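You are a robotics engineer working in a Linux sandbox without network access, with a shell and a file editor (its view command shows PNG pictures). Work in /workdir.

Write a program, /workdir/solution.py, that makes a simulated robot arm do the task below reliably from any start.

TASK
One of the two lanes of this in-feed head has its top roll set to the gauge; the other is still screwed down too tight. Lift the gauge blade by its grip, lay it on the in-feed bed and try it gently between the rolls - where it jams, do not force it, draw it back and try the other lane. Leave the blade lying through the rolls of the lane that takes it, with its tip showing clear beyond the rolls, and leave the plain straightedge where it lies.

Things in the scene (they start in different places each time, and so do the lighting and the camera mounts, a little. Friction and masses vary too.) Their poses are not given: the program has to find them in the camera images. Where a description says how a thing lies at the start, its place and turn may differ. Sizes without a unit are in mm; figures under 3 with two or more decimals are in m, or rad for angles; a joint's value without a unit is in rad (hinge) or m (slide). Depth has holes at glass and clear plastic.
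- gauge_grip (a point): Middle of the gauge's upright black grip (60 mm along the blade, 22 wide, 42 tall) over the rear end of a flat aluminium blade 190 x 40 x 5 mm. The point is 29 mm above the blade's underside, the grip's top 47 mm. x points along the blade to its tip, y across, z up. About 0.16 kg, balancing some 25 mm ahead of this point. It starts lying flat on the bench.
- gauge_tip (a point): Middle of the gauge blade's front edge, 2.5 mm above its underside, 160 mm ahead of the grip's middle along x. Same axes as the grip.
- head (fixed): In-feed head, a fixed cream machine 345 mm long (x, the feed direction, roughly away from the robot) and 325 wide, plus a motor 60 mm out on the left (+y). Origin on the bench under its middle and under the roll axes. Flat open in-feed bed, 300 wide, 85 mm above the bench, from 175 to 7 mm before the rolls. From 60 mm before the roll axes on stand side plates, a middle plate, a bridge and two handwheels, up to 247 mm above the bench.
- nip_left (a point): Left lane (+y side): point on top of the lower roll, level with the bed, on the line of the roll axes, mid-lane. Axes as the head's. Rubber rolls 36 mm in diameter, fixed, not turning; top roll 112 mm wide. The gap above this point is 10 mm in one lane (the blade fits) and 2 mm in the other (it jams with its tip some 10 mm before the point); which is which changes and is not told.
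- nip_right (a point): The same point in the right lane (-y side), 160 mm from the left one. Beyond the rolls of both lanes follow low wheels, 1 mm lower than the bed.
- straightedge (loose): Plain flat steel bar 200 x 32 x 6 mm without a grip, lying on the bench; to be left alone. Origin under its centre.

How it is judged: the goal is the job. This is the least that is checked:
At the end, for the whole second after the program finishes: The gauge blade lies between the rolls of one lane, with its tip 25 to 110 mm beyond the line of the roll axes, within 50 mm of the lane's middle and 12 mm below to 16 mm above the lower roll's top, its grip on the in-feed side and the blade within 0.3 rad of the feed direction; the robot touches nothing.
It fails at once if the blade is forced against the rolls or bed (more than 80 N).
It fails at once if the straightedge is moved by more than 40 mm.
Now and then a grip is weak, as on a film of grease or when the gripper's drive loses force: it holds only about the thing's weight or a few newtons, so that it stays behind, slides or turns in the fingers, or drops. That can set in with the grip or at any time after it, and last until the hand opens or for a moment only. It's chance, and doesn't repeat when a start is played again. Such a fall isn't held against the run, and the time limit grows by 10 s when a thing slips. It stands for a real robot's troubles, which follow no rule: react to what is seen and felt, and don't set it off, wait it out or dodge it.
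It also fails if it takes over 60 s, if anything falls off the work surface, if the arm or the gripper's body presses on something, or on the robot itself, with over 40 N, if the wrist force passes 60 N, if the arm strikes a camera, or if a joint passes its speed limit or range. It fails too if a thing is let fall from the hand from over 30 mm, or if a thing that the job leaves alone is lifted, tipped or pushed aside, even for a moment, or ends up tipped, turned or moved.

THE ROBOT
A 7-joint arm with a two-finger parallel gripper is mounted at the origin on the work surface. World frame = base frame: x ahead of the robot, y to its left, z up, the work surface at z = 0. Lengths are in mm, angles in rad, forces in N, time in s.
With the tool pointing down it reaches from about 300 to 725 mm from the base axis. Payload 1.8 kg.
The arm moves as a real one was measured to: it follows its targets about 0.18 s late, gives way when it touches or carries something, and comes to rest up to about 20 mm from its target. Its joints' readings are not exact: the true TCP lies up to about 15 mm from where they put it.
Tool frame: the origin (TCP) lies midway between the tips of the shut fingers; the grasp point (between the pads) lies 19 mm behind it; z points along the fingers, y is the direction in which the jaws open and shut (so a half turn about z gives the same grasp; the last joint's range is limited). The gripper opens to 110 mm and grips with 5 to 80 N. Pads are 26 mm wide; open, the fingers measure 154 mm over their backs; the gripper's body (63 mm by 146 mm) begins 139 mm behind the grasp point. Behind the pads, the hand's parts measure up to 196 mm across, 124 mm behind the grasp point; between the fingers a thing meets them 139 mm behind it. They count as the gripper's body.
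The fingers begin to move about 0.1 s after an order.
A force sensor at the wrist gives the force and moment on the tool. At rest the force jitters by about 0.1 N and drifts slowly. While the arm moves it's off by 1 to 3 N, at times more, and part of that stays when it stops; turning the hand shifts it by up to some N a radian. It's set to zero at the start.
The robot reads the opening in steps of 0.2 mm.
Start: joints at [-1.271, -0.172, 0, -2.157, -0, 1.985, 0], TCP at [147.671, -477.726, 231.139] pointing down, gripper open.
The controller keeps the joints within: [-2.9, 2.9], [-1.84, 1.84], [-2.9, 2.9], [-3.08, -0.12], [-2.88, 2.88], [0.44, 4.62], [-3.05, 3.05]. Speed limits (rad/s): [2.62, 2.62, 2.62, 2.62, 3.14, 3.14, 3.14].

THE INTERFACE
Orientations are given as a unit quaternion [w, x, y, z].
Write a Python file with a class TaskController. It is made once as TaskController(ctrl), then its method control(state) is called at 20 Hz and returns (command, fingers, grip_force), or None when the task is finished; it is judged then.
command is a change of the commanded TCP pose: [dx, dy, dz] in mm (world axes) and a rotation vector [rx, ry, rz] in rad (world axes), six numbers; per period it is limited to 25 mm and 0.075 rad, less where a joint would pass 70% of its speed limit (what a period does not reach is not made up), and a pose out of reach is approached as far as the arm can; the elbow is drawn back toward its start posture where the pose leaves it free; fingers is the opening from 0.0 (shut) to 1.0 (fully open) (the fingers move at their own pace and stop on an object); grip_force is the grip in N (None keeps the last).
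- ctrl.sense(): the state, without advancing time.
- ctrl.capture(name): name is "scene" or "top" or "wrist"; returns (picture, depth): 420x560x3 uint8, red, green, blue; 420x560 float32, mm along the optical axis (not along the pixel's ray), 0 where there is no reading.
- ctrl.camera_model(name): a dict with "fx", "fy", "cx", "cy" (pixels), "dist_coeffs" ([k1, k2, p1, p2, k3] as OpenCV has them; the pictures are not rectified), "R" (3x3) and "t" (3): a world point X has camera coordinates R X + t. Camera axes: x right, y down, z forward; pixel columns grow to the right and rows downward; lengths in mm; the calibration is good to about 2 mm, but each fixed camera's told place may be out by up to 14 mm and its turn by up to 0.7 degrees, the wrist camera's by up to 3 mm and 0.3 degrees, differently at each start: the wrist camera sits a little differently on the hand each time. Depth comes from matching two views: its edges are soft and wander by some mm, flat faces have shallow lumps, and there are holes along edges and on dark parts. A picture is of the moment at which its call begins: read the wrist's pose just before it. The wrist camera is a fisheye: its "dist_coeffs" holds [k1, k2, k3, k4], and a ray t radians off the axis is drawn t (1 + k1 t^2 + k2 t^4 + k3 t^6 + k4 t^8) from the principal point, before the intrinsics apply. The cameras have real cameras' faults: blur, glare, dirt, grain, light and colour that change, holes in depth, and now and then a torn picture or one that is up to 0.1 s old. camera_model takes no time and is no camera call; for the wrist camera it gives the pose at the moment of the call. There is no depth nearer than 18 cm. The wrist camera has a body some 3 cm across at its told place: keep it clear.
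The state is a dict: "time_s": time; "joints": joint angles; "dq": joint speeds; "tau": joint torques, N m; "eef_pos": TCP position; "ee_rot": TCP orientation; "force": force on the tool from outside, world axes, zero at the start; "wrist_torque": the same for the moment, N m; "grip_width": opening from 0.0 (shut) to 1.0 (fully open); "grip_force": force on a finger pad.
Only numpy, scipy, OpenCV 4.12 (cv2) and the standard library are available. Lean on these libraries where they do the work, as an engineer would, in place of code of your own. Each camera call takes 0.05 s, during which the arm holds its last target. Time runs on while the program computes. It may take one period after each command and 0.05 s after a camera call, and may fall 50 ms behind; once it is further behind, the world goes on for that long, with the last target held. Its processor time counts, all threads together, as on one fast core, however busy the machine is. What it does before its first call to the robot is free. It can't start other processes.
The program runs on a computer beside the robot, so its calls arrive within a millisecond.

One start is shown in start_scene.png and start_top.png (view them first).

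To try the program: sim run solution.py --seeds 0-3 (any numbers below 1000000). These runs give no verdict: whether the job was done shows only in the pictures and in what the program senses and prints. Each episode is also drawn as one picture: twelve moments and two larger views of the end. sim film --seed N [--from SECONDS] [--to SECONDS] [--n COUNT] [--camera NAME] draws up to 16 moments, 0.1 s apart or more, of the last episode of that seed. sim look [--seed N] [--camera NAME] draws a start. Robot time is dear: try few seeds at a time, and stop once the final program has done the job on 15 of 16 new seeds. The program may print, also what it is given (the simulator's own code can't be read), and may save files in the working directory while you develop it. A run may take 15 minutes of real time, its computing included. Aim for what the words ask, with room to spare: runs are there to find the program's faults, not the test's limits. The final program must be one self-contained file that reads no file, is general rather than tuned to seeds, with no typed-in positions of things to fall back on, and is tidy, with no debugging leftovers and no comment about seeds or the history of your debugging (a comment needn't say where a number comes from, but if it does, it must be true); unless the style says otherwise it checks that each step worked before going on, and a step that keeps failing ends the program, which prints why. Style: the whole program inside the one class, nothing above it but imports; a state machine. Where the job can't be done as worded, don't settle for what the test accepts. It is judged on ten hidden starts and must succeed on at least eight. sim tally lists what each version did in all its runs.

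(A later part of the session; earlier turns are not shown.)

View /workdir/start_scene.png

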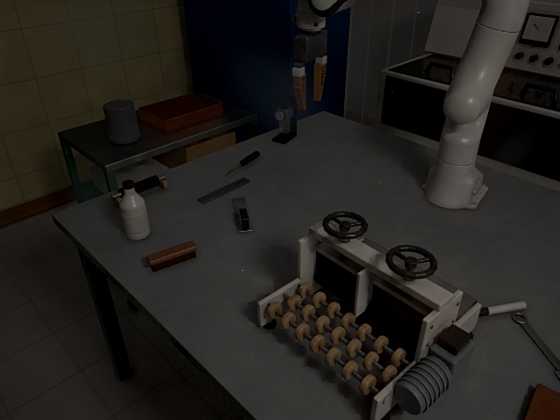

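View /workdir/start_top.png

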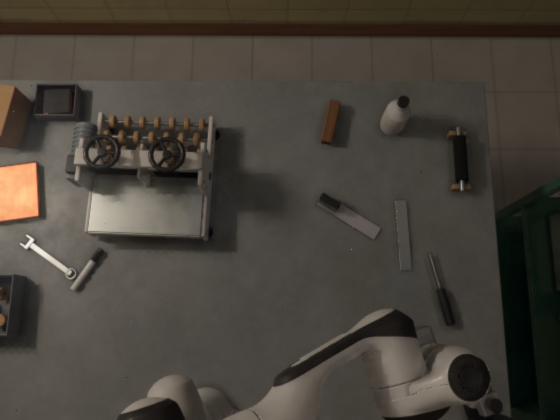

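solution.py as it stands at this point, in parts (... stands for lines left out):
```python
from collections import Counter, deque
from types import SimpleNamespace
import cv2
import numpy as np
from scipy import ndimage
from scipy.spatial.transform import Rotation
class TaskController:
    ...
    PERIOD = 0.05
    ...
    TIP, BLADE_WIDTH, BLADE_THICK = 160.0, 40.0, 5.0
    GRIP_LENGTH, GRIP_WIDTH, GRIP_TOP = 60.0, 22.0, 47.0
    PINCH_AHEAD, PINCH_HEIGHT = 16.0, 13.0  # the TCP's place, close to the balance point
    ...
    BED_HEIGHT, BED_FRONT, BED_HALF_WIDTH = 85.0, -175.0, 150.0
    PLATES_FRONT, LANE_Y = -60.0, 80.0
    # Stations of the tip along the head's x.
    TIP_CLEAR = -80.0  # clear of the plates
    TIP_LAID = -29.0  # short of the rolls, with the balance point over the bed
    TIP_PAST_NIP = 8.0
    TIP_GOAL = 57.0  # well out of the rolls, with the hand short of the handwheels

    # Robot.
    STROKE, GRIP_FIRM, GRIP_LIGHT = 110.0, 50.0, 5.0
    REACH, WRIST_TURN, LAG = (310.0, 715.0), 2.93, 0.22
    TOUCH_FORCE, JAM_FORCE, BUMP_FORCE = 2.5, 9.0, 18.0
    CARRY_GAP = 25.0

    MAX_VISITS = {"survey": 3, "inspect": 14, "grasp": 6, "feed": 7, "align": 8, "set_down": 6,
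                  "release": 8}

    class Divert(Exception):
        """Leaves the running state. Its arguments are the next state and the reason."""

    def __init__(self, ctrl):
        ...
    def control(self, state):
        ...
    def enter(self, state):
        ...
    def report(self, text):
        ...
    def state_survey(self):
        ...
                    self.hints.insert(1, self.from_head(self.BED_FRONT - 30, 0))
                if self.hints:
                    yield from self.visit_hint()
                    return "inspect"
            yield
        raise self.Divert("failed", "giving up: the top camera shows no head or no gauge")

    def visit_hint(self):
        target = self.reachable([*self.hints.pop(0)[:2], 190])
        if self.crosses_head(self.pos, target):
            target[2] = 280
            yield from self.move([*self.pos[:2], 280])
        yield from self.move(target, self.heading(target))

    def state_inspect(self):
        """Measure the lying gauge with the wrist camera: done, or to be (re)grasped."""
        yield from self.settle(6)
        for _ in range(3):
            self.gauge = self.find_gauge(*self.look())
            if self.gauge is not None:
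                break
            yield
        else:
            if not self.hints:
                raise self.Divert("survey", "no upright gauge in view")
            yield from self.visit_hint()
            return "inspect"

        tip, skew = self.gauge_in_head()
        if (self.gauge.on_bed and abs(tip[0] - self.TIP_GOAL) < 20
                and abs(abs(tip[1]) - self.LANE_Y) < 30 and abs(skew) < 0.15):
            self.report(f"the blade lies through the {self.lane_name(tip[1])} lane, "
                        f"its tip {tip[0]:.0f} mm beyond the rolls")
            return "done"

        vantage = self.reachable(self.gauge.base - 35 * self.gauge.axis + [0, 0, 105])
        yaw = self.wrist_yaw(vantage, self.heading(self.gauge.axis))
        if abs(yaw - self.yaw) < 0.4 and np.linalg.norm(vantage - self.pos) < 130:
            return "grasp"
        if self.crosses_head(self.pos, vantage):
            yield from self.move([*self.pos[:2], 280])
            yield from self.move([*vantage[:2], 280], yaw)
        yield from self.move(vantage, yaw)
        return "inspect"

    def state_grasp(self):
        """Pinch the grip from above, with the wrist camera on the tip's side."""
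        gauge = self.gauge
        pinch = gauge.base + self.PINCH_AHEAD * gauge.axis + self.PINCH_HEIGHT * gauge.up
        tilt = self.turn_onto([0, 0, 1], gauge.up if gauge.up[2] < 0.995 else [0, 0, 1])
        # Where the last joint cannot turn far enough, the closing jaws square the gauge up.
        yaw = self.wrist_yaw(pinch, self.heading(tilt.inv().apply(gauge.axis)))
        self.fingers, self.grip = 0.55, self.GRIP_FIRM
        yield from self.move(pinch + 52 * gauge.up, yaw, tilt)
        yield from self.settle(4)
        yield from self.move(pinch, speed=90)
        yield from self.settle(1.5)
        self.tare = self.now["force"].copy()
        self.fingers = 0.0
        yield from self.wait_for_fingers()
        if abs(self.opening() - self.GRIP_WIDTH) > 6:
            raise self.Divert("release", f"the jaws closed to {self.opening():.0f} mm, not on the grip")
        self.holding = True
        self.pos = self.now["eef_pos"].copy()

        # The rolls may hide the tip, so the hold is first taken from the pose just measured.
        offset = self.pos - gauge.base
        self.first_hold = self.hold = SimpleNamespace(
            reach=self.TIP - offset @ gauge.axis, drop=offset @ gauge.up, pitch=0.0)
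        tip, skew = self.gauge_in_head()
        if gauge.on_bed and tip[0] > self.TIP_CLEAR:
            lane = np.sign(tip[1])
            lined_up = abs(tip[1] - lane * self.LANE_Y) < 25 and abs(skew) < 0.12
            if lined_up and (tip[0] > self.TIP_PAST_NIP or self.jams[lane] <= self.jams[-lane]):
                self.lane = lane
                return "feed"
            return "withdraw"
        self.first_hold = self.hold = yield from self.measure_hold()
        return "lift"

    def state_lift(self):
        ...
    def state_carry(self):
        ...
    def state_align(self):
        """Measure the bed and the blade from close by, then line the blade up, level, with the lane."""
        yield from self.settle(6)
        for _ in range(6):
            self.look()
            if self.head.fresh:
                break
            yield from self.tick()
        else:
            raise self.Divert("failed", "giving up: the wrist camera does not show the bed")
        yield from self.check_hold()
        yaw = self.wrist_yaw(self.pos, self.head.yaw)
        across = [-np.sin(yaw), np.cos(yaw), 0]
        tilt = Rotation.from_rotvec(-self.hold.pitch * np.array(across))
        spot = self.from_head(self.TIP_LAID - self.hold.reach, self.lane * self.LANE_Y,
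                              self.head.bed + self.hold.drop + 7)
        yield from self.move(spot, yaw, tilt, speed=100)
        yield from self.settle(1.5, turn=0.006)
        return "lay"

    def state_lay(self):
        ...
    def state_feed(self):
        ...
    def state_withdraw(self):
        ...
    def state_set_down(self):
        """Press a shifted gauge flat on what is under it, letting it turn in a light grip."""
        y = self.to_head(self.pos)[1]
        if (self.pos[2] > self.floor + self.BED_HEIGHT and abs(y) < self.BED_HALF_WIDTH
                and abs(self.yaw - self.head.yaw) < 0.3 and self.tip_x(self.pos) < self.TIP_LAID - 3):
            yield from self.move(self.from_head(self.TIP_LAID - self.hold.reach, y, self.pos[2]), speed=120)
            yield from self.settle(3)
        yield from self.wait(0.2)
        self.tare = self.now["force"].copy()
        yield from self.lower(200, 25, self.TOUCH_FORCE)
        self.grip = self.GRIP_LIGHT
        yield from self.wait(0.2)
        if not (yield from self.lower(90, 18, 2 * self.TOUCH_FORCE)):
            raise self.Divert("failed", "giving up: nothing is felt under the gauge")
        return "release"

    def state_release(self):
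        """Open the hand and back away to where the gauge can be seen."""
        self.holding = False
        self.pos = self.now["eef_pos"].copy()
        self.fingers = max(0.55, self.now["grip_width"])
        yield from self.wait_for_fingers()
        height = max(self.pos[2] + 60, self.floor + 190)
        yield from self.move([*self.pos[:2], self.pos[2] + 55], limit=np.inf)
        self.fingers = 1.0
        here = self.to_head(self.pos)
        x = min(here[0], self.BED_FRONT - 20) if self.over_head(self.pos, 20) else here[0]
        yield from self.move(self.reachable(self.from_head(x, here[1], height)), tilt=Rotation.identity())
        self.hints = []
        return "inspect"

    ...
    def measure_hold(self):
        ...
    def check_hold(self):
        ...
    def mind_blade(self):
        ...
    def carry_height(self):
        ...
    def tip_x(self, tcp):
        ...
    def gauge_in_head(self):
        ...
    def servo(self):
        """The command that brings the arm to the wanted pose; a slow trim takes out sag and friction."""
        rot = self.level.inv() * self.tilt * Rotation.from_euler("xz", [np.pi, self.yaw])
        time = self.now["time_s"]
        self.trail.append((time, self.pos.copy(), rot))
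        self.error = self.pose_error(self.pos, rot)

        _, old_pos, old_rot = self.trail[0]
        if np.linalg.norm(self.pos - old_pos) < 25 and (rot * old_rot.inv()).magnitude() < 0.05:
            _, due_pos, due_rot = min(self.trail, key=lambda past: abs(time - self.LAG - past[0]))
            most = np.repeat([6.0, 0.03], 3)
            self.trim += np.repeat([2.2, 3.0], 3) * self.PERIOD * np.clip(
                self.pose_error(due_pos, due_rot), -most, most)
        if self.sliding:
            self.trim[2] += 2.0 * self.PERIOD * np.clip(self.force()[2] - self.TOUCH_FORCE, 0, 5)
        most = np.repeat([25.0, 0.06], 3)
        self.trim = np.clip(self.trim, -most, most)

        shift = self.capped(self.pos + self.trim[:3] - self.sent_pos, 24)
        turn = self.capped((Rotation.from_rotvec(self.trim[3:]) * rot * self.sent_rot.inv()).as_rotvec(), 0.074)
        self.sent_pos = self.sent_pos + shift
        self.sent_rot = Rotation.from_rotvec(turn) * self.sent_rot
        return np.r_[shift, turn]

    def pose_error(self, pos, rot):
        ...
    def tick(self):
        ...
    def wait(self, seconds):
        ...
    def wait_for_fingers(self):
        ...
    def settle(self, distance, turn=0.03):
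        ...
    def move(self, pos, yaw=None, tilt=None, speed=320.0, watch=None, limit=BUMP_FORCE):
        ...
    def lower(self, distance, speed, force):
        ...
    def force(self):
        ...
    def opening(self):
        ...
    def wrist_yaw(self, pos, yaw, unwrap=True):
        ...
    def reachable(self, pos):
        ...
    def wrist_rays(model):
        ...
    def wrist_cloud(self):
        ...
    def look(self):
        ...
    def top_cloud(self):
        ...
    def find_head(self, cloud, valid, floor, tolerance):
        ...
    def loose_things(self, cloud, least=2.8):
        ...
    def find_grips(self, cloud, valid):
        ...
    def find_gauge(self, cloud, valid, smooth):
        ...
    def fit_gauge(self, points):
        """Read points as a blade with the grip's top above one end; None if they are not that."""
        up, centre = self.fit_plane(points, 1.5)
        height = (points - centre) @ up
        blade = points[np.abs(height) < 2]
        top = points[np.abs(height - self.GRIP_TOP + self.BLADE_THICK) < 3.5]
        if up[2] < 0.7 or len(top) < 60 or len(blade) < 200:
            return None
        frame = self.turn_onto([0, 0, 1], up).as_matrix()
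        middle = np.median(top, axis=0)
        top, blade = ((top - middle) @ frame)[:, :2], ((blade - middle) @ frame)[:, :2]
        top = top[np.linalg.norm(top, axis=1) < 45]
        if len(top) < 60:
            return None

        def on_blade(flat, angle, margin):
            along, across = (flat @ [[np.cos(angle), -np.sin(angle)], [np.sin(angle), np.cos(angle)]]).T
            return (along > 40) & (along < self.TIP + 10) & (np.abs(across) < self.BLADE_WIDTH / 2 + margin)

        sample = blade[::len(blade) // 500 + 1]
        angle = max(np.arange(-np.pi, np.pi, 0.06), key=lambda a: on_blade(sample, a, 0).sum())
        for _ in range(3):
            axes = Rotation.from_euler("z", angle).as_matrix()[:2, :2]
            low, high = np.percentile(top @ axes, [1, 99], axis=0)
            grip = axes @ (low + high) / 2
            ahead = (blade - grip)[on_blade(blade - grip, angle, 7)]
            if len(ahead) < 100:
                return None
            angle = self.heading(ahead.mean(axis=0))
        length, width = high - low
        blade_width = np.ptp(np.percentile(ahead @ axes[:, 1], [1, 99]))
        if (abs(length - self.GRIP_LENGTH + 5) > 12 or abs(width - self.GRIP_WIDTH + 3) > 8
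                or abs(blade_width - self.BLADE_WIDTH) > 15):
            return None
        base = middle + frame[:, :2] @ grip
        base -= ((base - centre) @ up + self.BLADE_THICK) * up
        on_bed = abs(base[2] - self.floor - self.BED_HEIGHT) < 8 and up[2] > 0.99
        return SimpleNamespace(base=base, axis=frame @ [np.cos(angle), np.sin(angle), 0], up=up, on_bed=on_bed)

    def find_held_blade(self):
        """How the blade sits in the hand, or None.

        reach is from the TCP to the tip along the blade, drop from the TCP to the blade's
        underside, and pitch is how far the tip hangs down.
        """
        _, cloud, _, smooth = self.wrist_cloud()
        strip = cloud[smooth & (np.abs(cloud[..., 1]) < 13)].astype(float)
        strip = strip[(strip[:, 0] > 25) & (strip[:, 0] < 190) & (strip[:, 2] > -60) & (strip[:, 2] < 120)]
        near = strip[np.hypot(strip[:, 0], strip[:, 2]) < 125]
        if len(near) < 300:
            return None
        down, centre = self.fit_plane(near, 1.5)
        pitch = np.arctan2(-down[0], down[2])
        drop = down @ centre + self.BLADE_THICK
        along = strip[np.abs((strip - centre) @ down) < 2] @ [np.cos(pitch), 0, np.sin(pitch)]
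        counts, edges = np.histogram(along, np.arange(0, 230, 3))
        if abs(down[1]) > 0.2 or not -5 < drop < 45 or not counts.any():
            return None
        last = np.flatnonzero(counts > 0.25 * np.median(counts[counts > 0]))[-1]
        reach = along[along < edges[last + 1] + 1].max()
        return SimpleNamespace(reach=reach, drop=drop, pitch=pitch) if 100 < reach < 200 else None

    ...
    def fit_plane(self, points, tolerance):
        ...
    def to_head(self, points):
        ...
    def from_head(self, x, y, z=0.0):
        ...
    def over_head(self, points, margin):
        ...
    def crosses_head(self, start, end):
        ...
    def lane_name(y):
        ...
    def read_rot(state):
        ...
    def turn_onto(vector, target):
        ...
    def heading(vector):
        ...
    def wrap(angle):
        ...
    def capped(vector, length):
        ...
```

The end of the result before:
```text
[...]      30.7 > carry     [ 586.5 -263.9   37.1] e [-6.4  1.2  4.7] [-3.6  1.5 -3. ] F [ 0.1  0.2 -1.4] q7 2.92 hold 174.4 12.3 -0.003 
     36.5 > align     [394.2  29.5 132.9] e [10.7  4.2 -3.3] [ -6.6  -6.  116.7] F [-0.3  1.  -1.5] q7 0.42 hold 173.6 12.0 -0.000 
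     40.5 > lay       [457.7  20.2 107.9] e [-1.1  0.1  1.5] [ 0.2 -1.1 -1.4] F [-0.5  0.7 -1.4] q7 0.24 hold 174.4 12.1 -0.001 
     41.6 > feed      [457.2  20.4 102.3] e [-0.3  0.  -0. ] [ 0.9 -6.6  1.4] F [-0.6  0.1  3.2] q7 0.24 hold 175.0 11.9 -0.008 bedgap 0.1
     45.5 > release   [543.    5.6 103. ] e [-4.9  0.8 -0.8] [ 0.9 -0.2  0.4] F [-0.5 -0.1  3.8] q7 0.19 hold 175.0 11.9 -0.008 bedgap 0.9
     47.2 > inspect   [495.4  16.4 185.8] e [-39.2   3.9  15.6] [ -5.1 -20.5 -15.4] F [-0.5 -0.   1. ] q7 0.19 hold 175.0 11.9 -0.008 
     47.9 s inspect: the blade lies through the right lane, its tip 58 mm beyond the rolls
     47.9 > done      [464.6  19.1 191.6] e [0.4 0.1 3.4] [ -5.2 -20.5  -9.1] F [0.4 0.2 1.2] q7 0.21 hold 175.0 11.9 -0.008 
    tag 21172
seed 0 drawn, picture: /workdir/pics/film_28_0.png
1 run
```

```bash
cd /workdir; python3 - <<'E'
s=open('solution.py').read()
def rep(a,b):
    global s
    assert s.count(a)==1,(s.count(a),a)
    s=s.replace(a,b)
rep("100 < reach < 200","100 < reach < 185")
rep("self.fingers, self.grip = 0.55, self.GRIP_FIRM","self.fingers, self.grip = self.AJAR, self.GRIP_FIRM")
rep("""self.fingers = max(0.55, self.now["grip_width"])""","""self.fingers = max(self.AJAR, self.now["grip_width"])""")
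rep("""    STROKE, GRIP_FIRM, GRIP_LIGHT = 110.0, 50.0, 5.0
    REACH, WRIST_TURN, LAG = (310.0, 715.0), 2.93, 0.22
    TOUCH_FORCE, JAM_FORCE, BUMP_FORCE = 2.5, 9.0, 18.0
    CARRY_GAP = 25.0
""","""    STROKE, AJAR = 110.0, 0.48  # full opening, and the share of it used around the grip
    GRIP_FIRM, GRIP_LIGHT = 50.0, 5.0
    TOUCH_FORCE, JAM_FORCE, BUMP_FORCE = 2.5, 9.0, 18.0
    REACH = (310.0, 715.0)
    WRIST_TURN = 2.93  # most the hand may turn from facing away from the base
    LAG = 0.22
    CARRY_GAP = 25.0  # between the carried blade and the bed
""")
rep('"feed": 7','"feed": 5')
rep("""        if self.sliding:
""","""        if self.sliding:  # on the bed: ease off rather than press
""")
rep("""        length, width = high - low
""","""        length, width = high - low + [5, 3]  # make up for the depth edges left out
""")
rep("abs(length - self.GRIP_LENGTH + 5) > 12 or abs(width - self.GRIP_WIDTH + 3) > 8","abs(length - self.GRIP_LENGTH) > 12 or abs(width - self.GRIP_WIDTH) > 8")
rep("""    def visit_hint(self):
""","""    def visit_hint(self):
        \"\"\"Bring the wrist camera over the next place where the gauge may lie.\"\"\"
""")
rep("""        y = self.to_head(self.pos)[1]
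""","""        # Over the bed's front edge, first go far enough in for it to stay there.
        y = self.to_head(self.pos)[1]
""")
rep("""        yield from self.settle(6)
        for _ in range(3):
            self.gauge""","""        yield from self.settle(6)
        for _ in range(5):
            self.gauge""")
open('solution.py','w').write(s)
E
sed -n 1,330p solution.py; sim run solution.py --seeds 100-105
```

```text
from collections import Counter, deque
from types import SimpleNamespace

import cv2
import numpy as np
from scipy import ndimage
from scipy.spatial.transform import Rotation


class TaskController:
    """Picks up the gauge blade and leaves it through the rolls of the lane that takes it.

    A state machine. Each state is a generator that yields once per control period and
    returns the name of the next state; raising Divert leaves a state half-way.

        survey -> inspect -> grasp -> lift -> carry -> align -> lay -> feed -> release -> inspect
        jam:   feed -> withdraw -> carry (other lane)
        slip:  set_down or release -> inspect (the gauge is found again and regrasped)

    Units are mm, rad, N and s. Positions are those the joint readings give; every wrist
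    picture is turned about the TCP until the bench is level, which takes out their tilt.
    """

    PERIOD = 0.05

    # Gauge: lengths from the grip's middle, heights from the blade's underside.
    TIP, BLADE_WIDTH, BLADE_THICK = 160.0, 40.0, 5.0
    GRIP_LENGTH, GRIP_WIDTH, GRIP_TOP = 60.0, 22.0, 47.0
    PINCH_AHEAD, PINCH_HEIGHT = 16.0, 13.0  # the TCP's place, close to the balance point

    # Head: x from the roll axes, y from its middle.
    BED_HEIGHT, BED_FRONT, BED_HALF_WIDTH = 85.0, -175.0, 150.0
    PLATES_FRONT, LANE_Y = -60.0, 80.0

    # Stations of the tip along the head's x.
    TIP_CLEAR = -80.0  # clear of the plates
    TIP_LAID = -29.0  # short of the rolls, with the balance point over the bed
    TIP_PAST_NIP = 8.0
    TIP_GOAL = 57.0  # well out of the rolls, with the hand short of the handwheels

    # Robot.
    STROKE, AJAR = 110.0, 0.48  # full opening, and the share of it used around the grip
    GRIP_FIRM, GRIP_LIGHT = 50.0, 5.0
    TOUCH_FORCE, JAM_FORCE, BUMP_FORCE = 2.5, 9.0, 18.0
    REACH = (310.0, 715.0)
    WRIST_TURN = 2.93  # most the hand may turn from facing away from the base
    LAG = 0.22
    CARRY_GAP = 25.0  # between the carried blade and the bed

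    MAX_VISITS = {"survey": 3, "inspect": 14, "grasp": 6, "feed": 5, "align": 8, "set_down": 6,
                  "release": 8}

    class Divert(Exception):
        """Leaves the running state. Its arguments are the next state and the reason."""

    def __init__(self, ctrl):
        cv2.setNumThreads(1)
        self.ctrl = ctrl
        self.rng = np.random.default_rng(0)
        self.rays, self.in_view = self.wrist_rays(ctrl.camera_model("wrist"))
        self.now = ctrl.sense()

        # Wanted pose, and the servo that holds the arm to it.
        self.sent_pos, self.sent_rot = self.now["eef_pos"].copy(), self.read_rot(self.now)
        self.pos, self.yaw = self.sent_pos.copy(), self.heading(self.sent_rot.apply([1, 0, 0]))
        self.tilt = self.level = Rotation.identity()
        self.home = self.pos.copy(), self.yaw
        self.trim, self.error = np.zeros(6), np.zeros(6)
        self.trail = deque(maxlen=9)
        self.fingers, self.grip = 1.0, self.GRIP_FIRM
        self.tare = np.zeros(3)
        self.holding = self.sliding = False

        # What is known of the scene.
        self.floor = 0.0
        self.head = self.gauge = self.hold = self.first_hold = self.lane = None
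        self.hints, self.jams = [], Counter()

        self.visits = Counter()
        self.enter("survey")

    # ------------------------------------------------------------------ state machine

    def control(self, state):
        self.now = state
        while self.state not in ("done", "failed"):
            try:
                next(self.steps)
                return self.servo(), self.fingers, self.grip
            except StopIteration as end:
                self.enter(end.value)
            except self.Divert as divert:
                self.report(divert.args[1])
                self.enter(divert.args[0])
        return None

    def enter(self, state):
        self.visits[state] += 1
        if self.visits[state] > self.MAX_VISITS.get(state, np.inf):
            self.report(f"giving up: step '{state}' has been tried too often")
            state = "failed"
        self.state, self.sliding = state, False
        if state not in ("done", "failed"):
            self.steps = getattr(self, "state_" + state)()

    def report(self, text):
        print(f"{self.now['time_s']:5.1f} s {self.state}: {text}")

    def state_survey(self):
        """Find the head and anything like the gauge's grip in the top camera's picture."""
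        if np.linalg.norm(self.pos - self.home[0]) > 1:
            yield from self.move([*self.pos[:2], 280])
            yield from self.move([*self.home[0][:2], 280], self.home[1])
            yield from self.wait(0.3)
        for _ in range(4):
            cloud, valid = self.top_cloud()
            head = self.find_head(cloud, valid, 0.0, tolerance=8)
            if head is not None:
                self.head = head
                self.hints = self.find_grips(cloud, valid)
                if self.visits["grasp"]:
                    self.hints.insert(1, self.from_head(self.BED_FRONT - 30, 0))
                if self.hints:
                    yield from self.visit_hint()
                    return "inspect"
            yield
        raise self.Divert("failed", "giving up: the top camera shows no head or no gauge")

    def visit_hint(self):
        """Bring the wrist camera over the next place where the gauge may lie."""
        target = self.reachable([*self.hints.pop(0)[:2], 190])
        if self.crosses_head(self.pos, target):
            target[2] = 280
            yield from self.move([*self.pos[:2], 280])
        yield from self.move(target, self.heading(target))

    def state_inspect(self):
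        """Measure the lying gauge with the wrist camera: done, or to be (re)grasped."""
        yield from self.settle(6)
        for _ in range(5):
            self.gauge = self.find_gauge(*self.look())
            if self.gauge is not None:
                break
            yield
        else:
            if not self.hints:
                raise self.Divert("survey", "no upright gauge in view")
            yield from self.visit_hint()
            return "inspect"

        tip, skew = self.gauge_in_head()
        if (self.gauge.on_bed and abs(tip[0] - self.TIP_GOAL) < 20
                and abs(abs(tip[1]) - self.LANE_Y) < 30 and abs(skew) < 0.15):
            self.report(f"the blade lies through the {self.lane_name(tip[1])} lane, "
                        f"its tip {tip[0]:.0f} mm beyond the rolls")
            return "done"

        vantage = self.reachable(self.gauge.base - 35 * self.gauge.axis + [0, 0, 105])
        yaw = self.wrist_yaw(vantage, self.heading(self.gauge.axis))
        if abs(yaw - self.yaw) < 0.4 and np.linalg.norm(vantage - self.pos) < 130:
            return "grasp"
        if self.crosses_head(self.pos, vantage):
            yield from self.move([*self.pos[:2], 280])
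            yield from self.move([*vantage[:2], 280], yaw)
        yield from self.move(vantage, yaw)
        return "inspect"

    def state_grasp(self):
        """Pinch the grip from above, with the wrist camera on the tip's side."""
        gauge = self.gauge
        pinch = gauge.base + self.PINCH_AHEAD * gauge.axis + self.PINCH_HEIGHT * gauge.up
        tilt = self.turn_onto([0, 0, 1], gauge.up if gauge.up[2] < 0.995 else [0, 0, 1])
        # Where the last joint cannot turn far enough, the closing jaws square the gauge up.
        yaw = self.wrist_yaw(pinch, self.heading(tilt.inv().apply(gauge.axis)))
        self.fingers, self.grip = self.AJAR, self.GRIP_FIRM
        yield from self.move(pinch + 52 * gauge.up, yaw, tilt)
        yield from self.settle(4)
        yield from self.move(pinch, speed=90)
        yield from self.settle(1.5)
        self.tare = self.now["force"].copy()
        self.fingers = 0.0
        yield from self.wait_for_fingers()
        if abs(self.opening() - self.GRIP_WIDTH) > 6:
            raise self.Divert("release", f"the jaws closed to {self.opening():.0f} mm, not on the grip")
        self.holding = True
        self.pos = self.now["eef_pos"].copy()

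        # The rolls may hide the tip, so the hold is first taken from the pose just measured.
        offset = self.pos - gauge.base
        self.first_hold = self.hold = SimpleNamespace(
            reach=self.TIP - offset @ gauge.axis, drop=offset @ gauge.up, pitch=0.0)
        tip, skew = self.gauge_in_head()
        if gauge.on_bed and tip[0] > self.TIP_CLEAR:
            lane = np.sign(tip[1])
            lined_up = abs(tip[1] - lane * self.LANE_Y) < 25 and abs(skew) < 0.12
            if lined_up and (tip[0] > self.TIP_PAST_NIP or self.jams[lane] <= self.jams[-lane]):
                self.lane = lane
                return "feed"
            return "withdraw"
        self.first_hold = self.hold = yield from self.measure_hold()
        return "lift"

    def state_lift(self):
        """Raise the gauge a little and see that it has come along unshifted."""
        yield from self.move(self.pos + [0, 0, 22], speed=80)
        yield from self.wait(0.3)
        yield from self.check_hold()
        return "carry"

    def state_carry(self):
        """Bring the blade over the bed, in line with the lane that has jammed least."""
        here = self.to_head(self.pos)
        self.lane = min((-1.0, 1.0), key=lambda lane: (self.jams[lane], -lane * here[1]))
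        x = self.TIP_CLEAR - self.hold.reach
        height = self.carry_height()
        upright = Rotation.identity()
        if self.pos[2] < height - 10:
            yield from self.move([*self.pos[:2], height], tilt=upright, speed=200, watch=self.mind_blade)
        if here[0] > x + 15:
            # Back out alongside the head until the blade can swing clear of its plates.
            corner = self.from_head(x, here[1], height)
            yield from self.move(corner, self.wrist_yaw(corner, self.yaw, unwrap=False),
                                 upright, watch=self.mind_blade)
        stage = self.from_head(x, self.lane * self.LANE_Y, self.carry_height())
        yield from self.move(stage, self.wrist_yaw(stage, self.head.yaw), upright, watch=self.mind_blade)
        return "align"

    def state_align(self):
        """Measure the bed and the blade from close by, then line the blade up, level, with the lane."""
        yield from self.settle(6)
        for _ in range(6):
            self.look()
            if self.head.fresh:
                break
            yield from self.tick()
        else:
            raise self.Divert("failed", "giving up: the wrist camera does not show the bed")
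        yield from self.check_hold()
        yaw = self.wrist_yaw(self.pos, self.head.yaw)
        across = [-np.sin(yaw), np.cos(yaw), 0]
        tilt = Rotation.from_rotvec(-self.hold.pitch * np.array(across))
        spot = self.from_head(self.TIP_LAID - self.hold.reach, self.lane * self.LANE_Y,
                              self.head.bed + self.hold.drop + 7)
        yield from self.move(spot, yaw, tilt, speed=100)
        yield from self.settle(1.5, turn=0.006)
        return "lay"

    def state_lay(self):
        """Lower the blade until the bed is felt."""
        self.tare = self.now["force"].copy()
        if not (yield from self.lower(22, 14, self.TOUCH_FORCE)):
            raise self.Divert("set_down", "the bed was not felt under the blade")
        yield from self.wait(0.15)
        yield from self.check_hold()
        return "feed"

    def state_feed(self):
        """Slide the blade along the bed, slowly at the nip, and stop at the first resistance."""
        self.sliding = True
        forward = np.array([np.cos(self.yaw), np.sin(self.yaw), 0])
        start_push = self.force() @ forward
        deadline = self.now["time_s"] + 8
        while self.now["time_s"] < deadline:
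            tip = self.tip_x(self.now["eef_pos"])
            resistance = start_push - self.force() @ forward
            if resistance > self.JAM_FORCE:
                if tip > self.TIP_GOAL - 15:
                    break
                self.jams[self.lane] += 1
                raise self.Divert("withdraw", f"the {self.lane_name(self.lane)} lane jams "
                                              f"with the tip at {tip:.0f} mm")
            if abs(tip - self.TIP_GOAL) < 4:
                break
            speed = 16 if tip < self.TIP_PAST_NIP else 45
            left = self.TIP_GOAL - self.tip_x(self.pos)
            self.pos = self.pos + forward * np.clip(left, -speed * self.PERIOD, speed * self.PERIOD)
            yield from self.tick()
        self.pos[:2] = self.now["eef_pos"][:2]
        yield from self.wait(0.2)
        return "release"

    def state_withdraw(self):
        """Draw the blade straight back until it is clear of the rolls and the plates."""
        self.sliding = True
        self.pos[:2] = self.now["eef_pos"][:2]
        back = -np.array([np.cos(self.yaw), np.sin(self.yaw), 0])
        distance = self.tip_x(self.pos) - self.TIP_LAID
        if distance > 0:
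            yield from self.move(self.pos + distance * back, speed=60, limit=2 * self.BUMP_FORCE)
            yield from self.wait(0.25)
        yield from self.check_hold()
        self.sliding = False
        distance = self.tip_x(self.pos) - self.TIP_CLEAR
        yield from self.move(self.pos + distance * back + [0, 0, self.CARRY_GAP - 5], speed=120)
        return "carry"

    def state_set_down(self):
        """Press a shifted gauge flat on what is under it, letting it turn in a light grip."""
        # Over the bed's front edge, first go far enough in for it to stay there.
        y = self.to_head(self.pos)[1]
        if (self.pos[2] > self.floor + self.BED_HEIGHT and abs(y) < self.BED_HALF_WIDTH
                and abs(self.yaw - self.head.yaw) < 0.3 and self.tip_x(self.pos) < self.TIP_LAID - 3):
            yield from self.move(self.from_head(self.TIP_LAID - self.hold.reach, y, self.pos[2]), speed=120)
            yield from self.settle(3)
        yield from self.wait(0.2)
        self.tare = self.now["force"].copy()
        yield from self.lower(200, 25, self.TOUCH_FORCE)
        self.grip = self.GRIP_LIGHT
        yield from self.wait(0.2)
        if not (yield from self.lower(90, 18, 2 * self.TOUCH_FORCE)):
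            raise self.Divert("failed", "giving up: nothing is felt under the gauge")
        return "release"

    def state_release(self):
        """Open the hand and back away to where the gauge can be seen."""
        self.holding = False
        self.pos = self.now["eef_pos"].copy()
        self.fingers = max(self.AJAR, self.now["grip_width"])
        yield from self.wait_for_fingers()
        height = max(self.pos[2] + 60, self.floor + 190)
        yield from self.move([*self.pos[:2], self.pos[2] + 55], limit=np.inf)
        self.fingers = 1.0
        here = self.to_head(self.pos)
        x = min(here[0], self.BED_FRONT - 20) if self.over_head(self.pos, 20) else here[0]
        yield from self.move(self.reachable(self.from_head(x, here[1], height)), tilt=Rotation.identity())
        self.hints = []
        return "inspect"

    # ------------------------------------------------------------------ the gauge in the hand

seed 100: ran (37.25 s)
  peaks (forces smoothed over 0.04 s; joint_speed as a share of its limit): {'wrist_N': 10.98, 'joint_speed': 0.4}
  printed:
     23.1 s feed: the right lane jams with the tip at -9 mm
     35.9 s inspect: the blade lies through the left lane, its tip 57 mm beyond the rolls
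seed 101: ran (35.95 s)
  peaks (forces smoothed over 0.04 s; joint_speed as a share of its limit): {'wrist_N': 10.79, 'joint_speed': 0.48}
  printed:
     22.0 s feed: the right lane jams with the tip at -9 mm
     34.6 s inspect: the blade lies through the left lane, its tip 57 mm beyond the rolls
seed 102: ran (26.4 s)
  peaks (forces smoothed over 0.04 s; joint_speed as a share of its limit): {'wrist_N': 2.87, 'joint_speed': 0.44}
  printed:
     25.1 s inspect: the blade lies through the right lane, its tip 60 mm beyond the rolls
seed 103: ran (34.15 s)
  peaks (forces smoothed over 0.04 s; joint_speed as a share of its limit): {'wrist_N': 10.83, 'joint_speed': 0.45}
  printed:
     19.5 s feed: the right lane jams with the tip at -8 mm
     32.8 s inspect: the blade lies through the left lane, its tip 56 mm beyond the rolls
seed 104: ran (27.9 s)
  peaks (forces smoothed over 0.04 s; joint_speed as a share of its limit): {'wrist_N': 3.24, 'joint_speed': 0.4}
  printed:
     26.6 s inspect: the blade lies through the right lane, its tip 57 mm beyond the rolls
seed 105: ran (36.8 s)
  peaks (forces smoothed over 0.04 s; joint_speed as a share of its limit): {'wrist_N': 10.76, 'joint_speed': 0.39}
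  printed:
     22.1 s feed: the right lane jams with the tip at -11 mm
     35.5 s inspect: the blade lies through the left lane, its tip 58 mm beyond the rolls
seed 100 drawn, picture: /workdir/pics/film_34_100.png
seed 101 drawn, picture: /workdir/pics/film_34_101.png
seed 102 drawn, picture: /workdir/pics/film_34_102.png
seed 103 drawn, picture: /workdir/pics/film_34_103.png
seed 104 drawn, picture: /workdir/pics/film_34_104.png
seed 105 drawn, picture: /workdir/pics/film_34_105.png
6 run
```

```bash
cd /workdir; sim run solution.py --seeds 106-110 | grep -v drawn; sim run solution.py --seeds 111-115 | grep -v drawn
python3 - <<'E'
import cv2,glob,numpy as np
ims=[]
for s in range(100,116):
    im=cv2.imread(sorted(glob.glob(f'pics/film_*_{s}.png'))[-1])
    t=cv2.resize(im[675:,:600],(480,360));cv2.putText(t,str(s),(400,345),0,1,(0,255,255),2);ims.append(t)
cv2.imwrite('a.png',np.vstack([np.hstack(ims[i:i+4]) for i in range(0,16,4)]))
E
```

View /workdir/a.png

```text
seed 106: ran (24.45 s)
  peaks (forces smoothed over 0.04 s; joint_speed as a share of its limit): {'wrist_N': 3.28, 'joint_speed': 0.41}
  printed:
     23.1 s inspect: the blade lies through the right lane, its tip 57 mm beyond the rolls
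seed 107: ran (22.45 s)
  peaks (forces smoothed over 0.04 s; joint_speed as a share of its limit): {'wrist_N': 3.32, 'joint_speed': 0.33}
  printed:
     21.1 s inspect: the blade lies through the right lane, its tip 56 mm beyond the rolls
seed 108: ran (36.0 s)
  peaks (forces smoothed over 0.04 s; joint_speed as a share of its limit): {'wrist_N': 10.01, 'joint_speed': 0.41}
  printed:
     21.9 s feed: the right lane jams with the tip at -8 mm
     34.6 s inspect: the blade lies through the left lane, its tip 56 mm beyond the rolls
seed 109: ran (37.2 s)
  peaks (forces smoothed over 0.04 s; joint_speed as a share of its limit): {'wrist_N': 10.47, 'joint_speed': 0.52}
  printed:
     22.4 s feed: the right lane jams with the tip at -9 mm
     35.9 s inspect: the blade lies through the left lane, its tip 58 mm beyond the rolls
seed 110: ran (26.6 s)
  peaks (forces smoothed over 0.04 s; joint_speed as a share of its limit): {'wrist_N': 3.46, 'joint_speed': 0.42}
  printed:
     25.2 s inspect: the blade lies through the right lane, its tip 59 mm beyond the rolls
5 run
seed 111: ran (33.55 s)
  peaks (forces smoothed over 0.04 s; joint_speed as a share of its limit): {'wrist_N': 4.97, 'joint_speed': 0.32}
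  printed:
      8.6 s lift: the blade is not seen in the hand
     32.2 s inspect: the blade lies through the right lane, its tip 57 mm beyond the rolls
seed 112: ran (39.5 s)
  peaks (forces smoothed over 0.04 s; joint_speed as a share of its limit): {'wrist_N': 10.08, 'joint_speed': 0.4}
  printed:
     25.1 s feed: the right lane jams with the tip at -9 mm
     38.1 s inspect: the blade lies through the left lane, its tip 61 mm beyond the rolls
seed 113: ran (36.95 s)
  peaks (forces smoothed over 0.04 s; joint_speed as a share of its limit): {'wrist_N': 11.14, 'joint_speed': 0.39}
  printed:
     21.9 s feed: the right lane jams with the tip at -9 mm
     35.6 s inspect: the blade lies through the left lane, its tip 60 mm beyond the rolls
seed 114: ran (27.05 s)
  peaks (forces smoothed over 0.04 s; joint_speed as a share of its limit): {'wrist_N': 3.33, 'joint_speed': 0.48}
  printed:
     25.7 s inspect: the blade lies through the right lane, its tip 58 mm beyond the rolls
seed 115: stopped at 60.00 s: out of time (60.0 s)
  peaks (forces smoothed over 0.04 s; joint_speed as a share of its limit): {'wrist_N': 38.9, 'joint_speed': 0.42}
  printed:
     12.4 s carry: bumped into something
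     24.6 s carry: bumped into something
     40.5 s align: the gauge has shifted in the fingers
     55.2 s feed: the right lane jams with the tip at -10 mm
5 run
```

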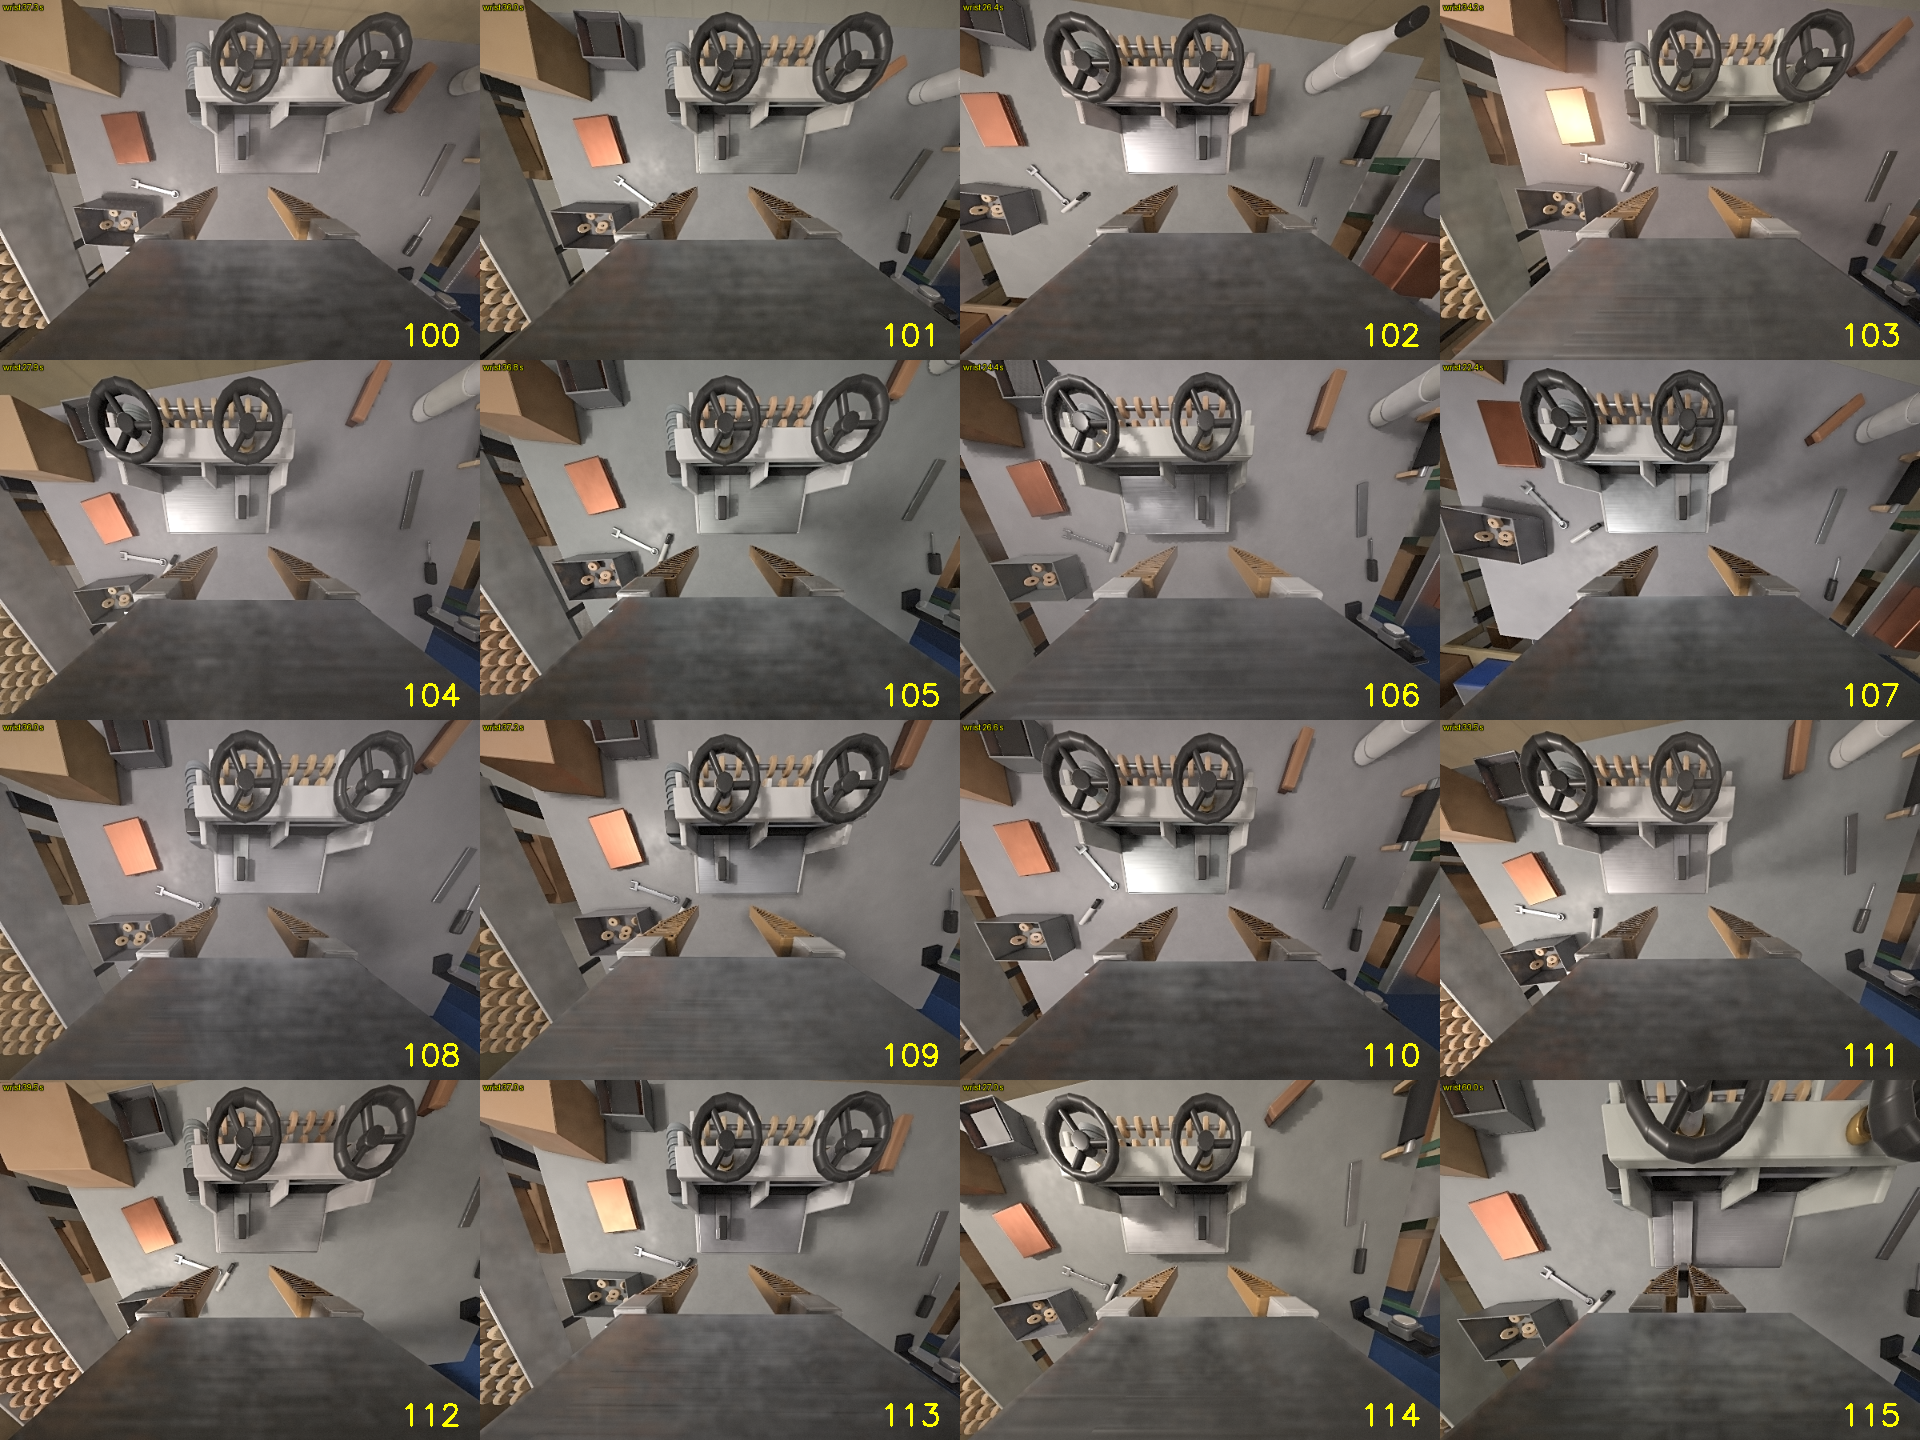

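```bash
cd /workdir; sim film --seed 115 --from 9 --to 14 --n 12 --camera top; cp pics/part_*_115.png b.png; sim film --seed 111 --from 6.5 --to 12 --n 8 --camera wrist; cp pics/part_*_111.png c.png; ls pics | grep part
```

View /workdir/b.png

View /workdir/c.png

```text
picture: /workdir/pics/part_1_115.png
picture: /workdir/pics/part_2_111.png
part_0_6.png
part_1_115.png
part_2_111.png
```

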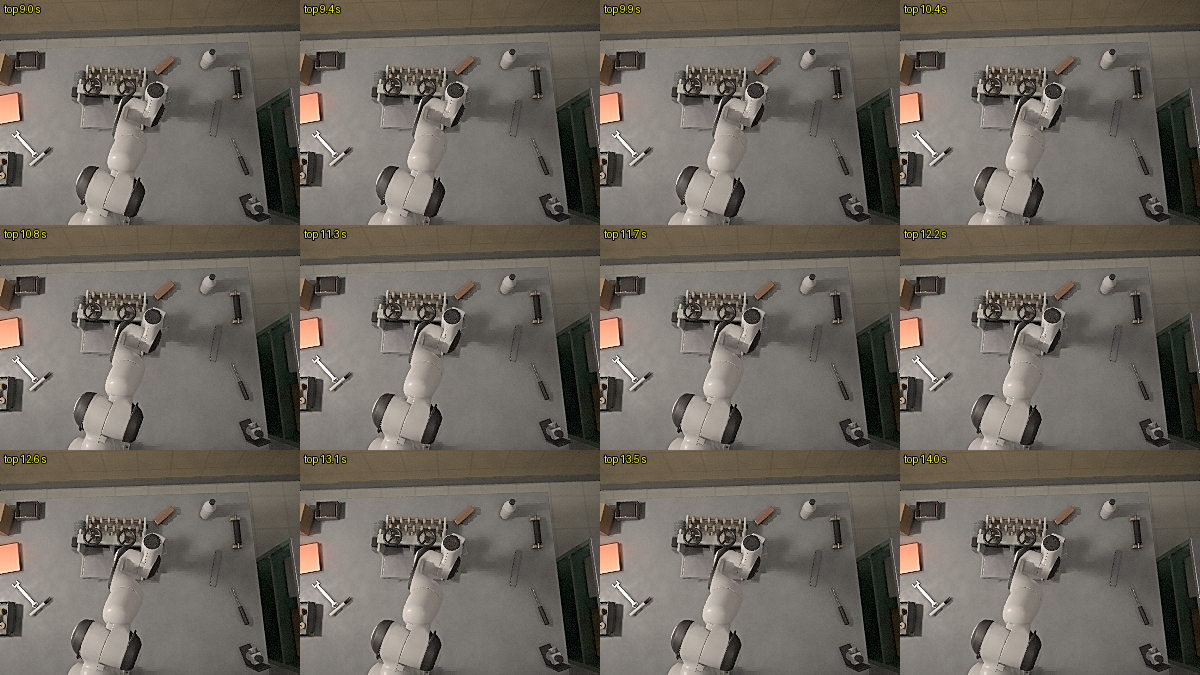

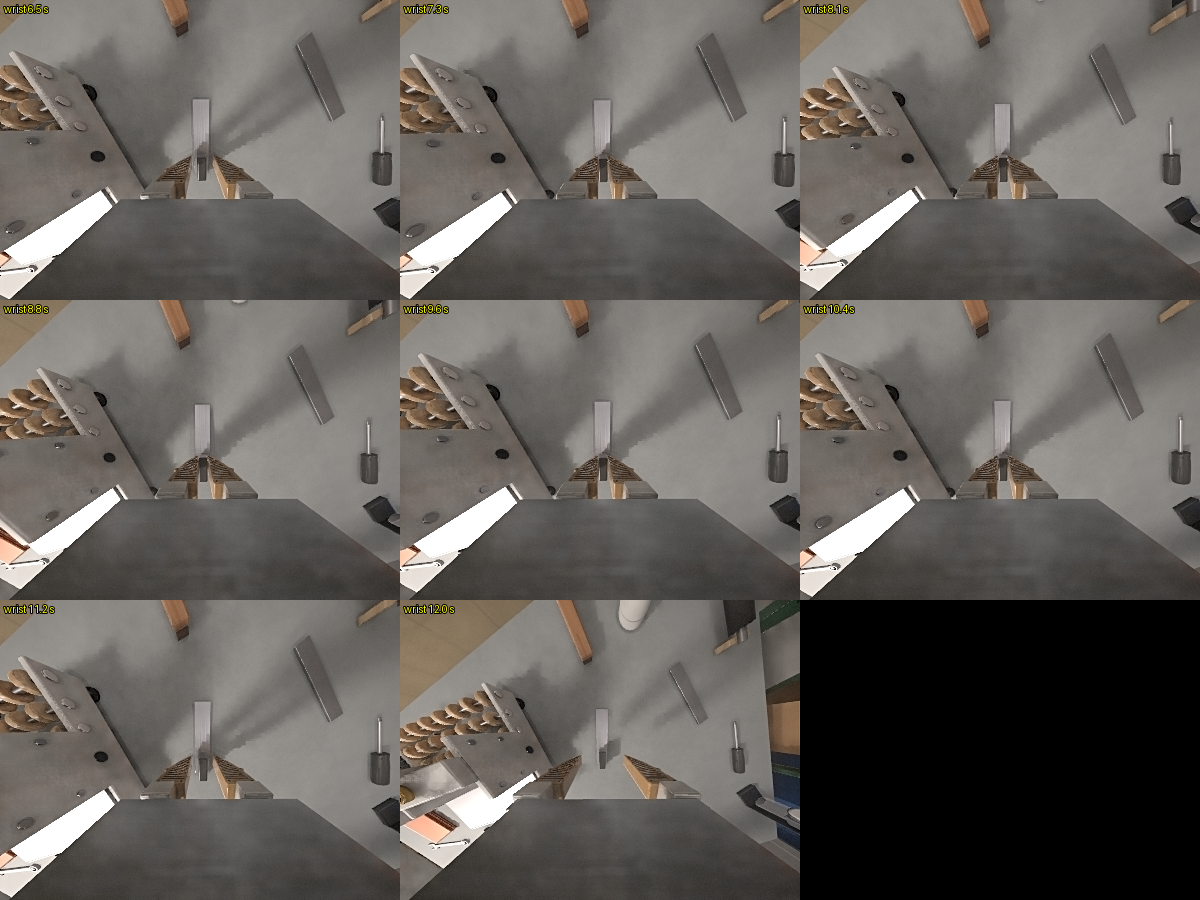

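```bash
cd /workdir; sim film --seed 115 --from 9.5 --to 14 --n 12 --camera wrist; cp $(ls -t pics/part_*_115.png | head -1) b.png;  sim film --seed 115 --from 22 --to 42 --n 16 --camera wrist; cp $(ls -t pics/part_*_115.png | head -1) c.png; sim look --seed 115 --camera top
```

View /workdir/b.png

View /workdir/c.png

```text
picture: /workdir/pics/part_3_115.png
picture: /workdir/pics/part_4_115.png
picture: /workdir/pics/look_1.png
```

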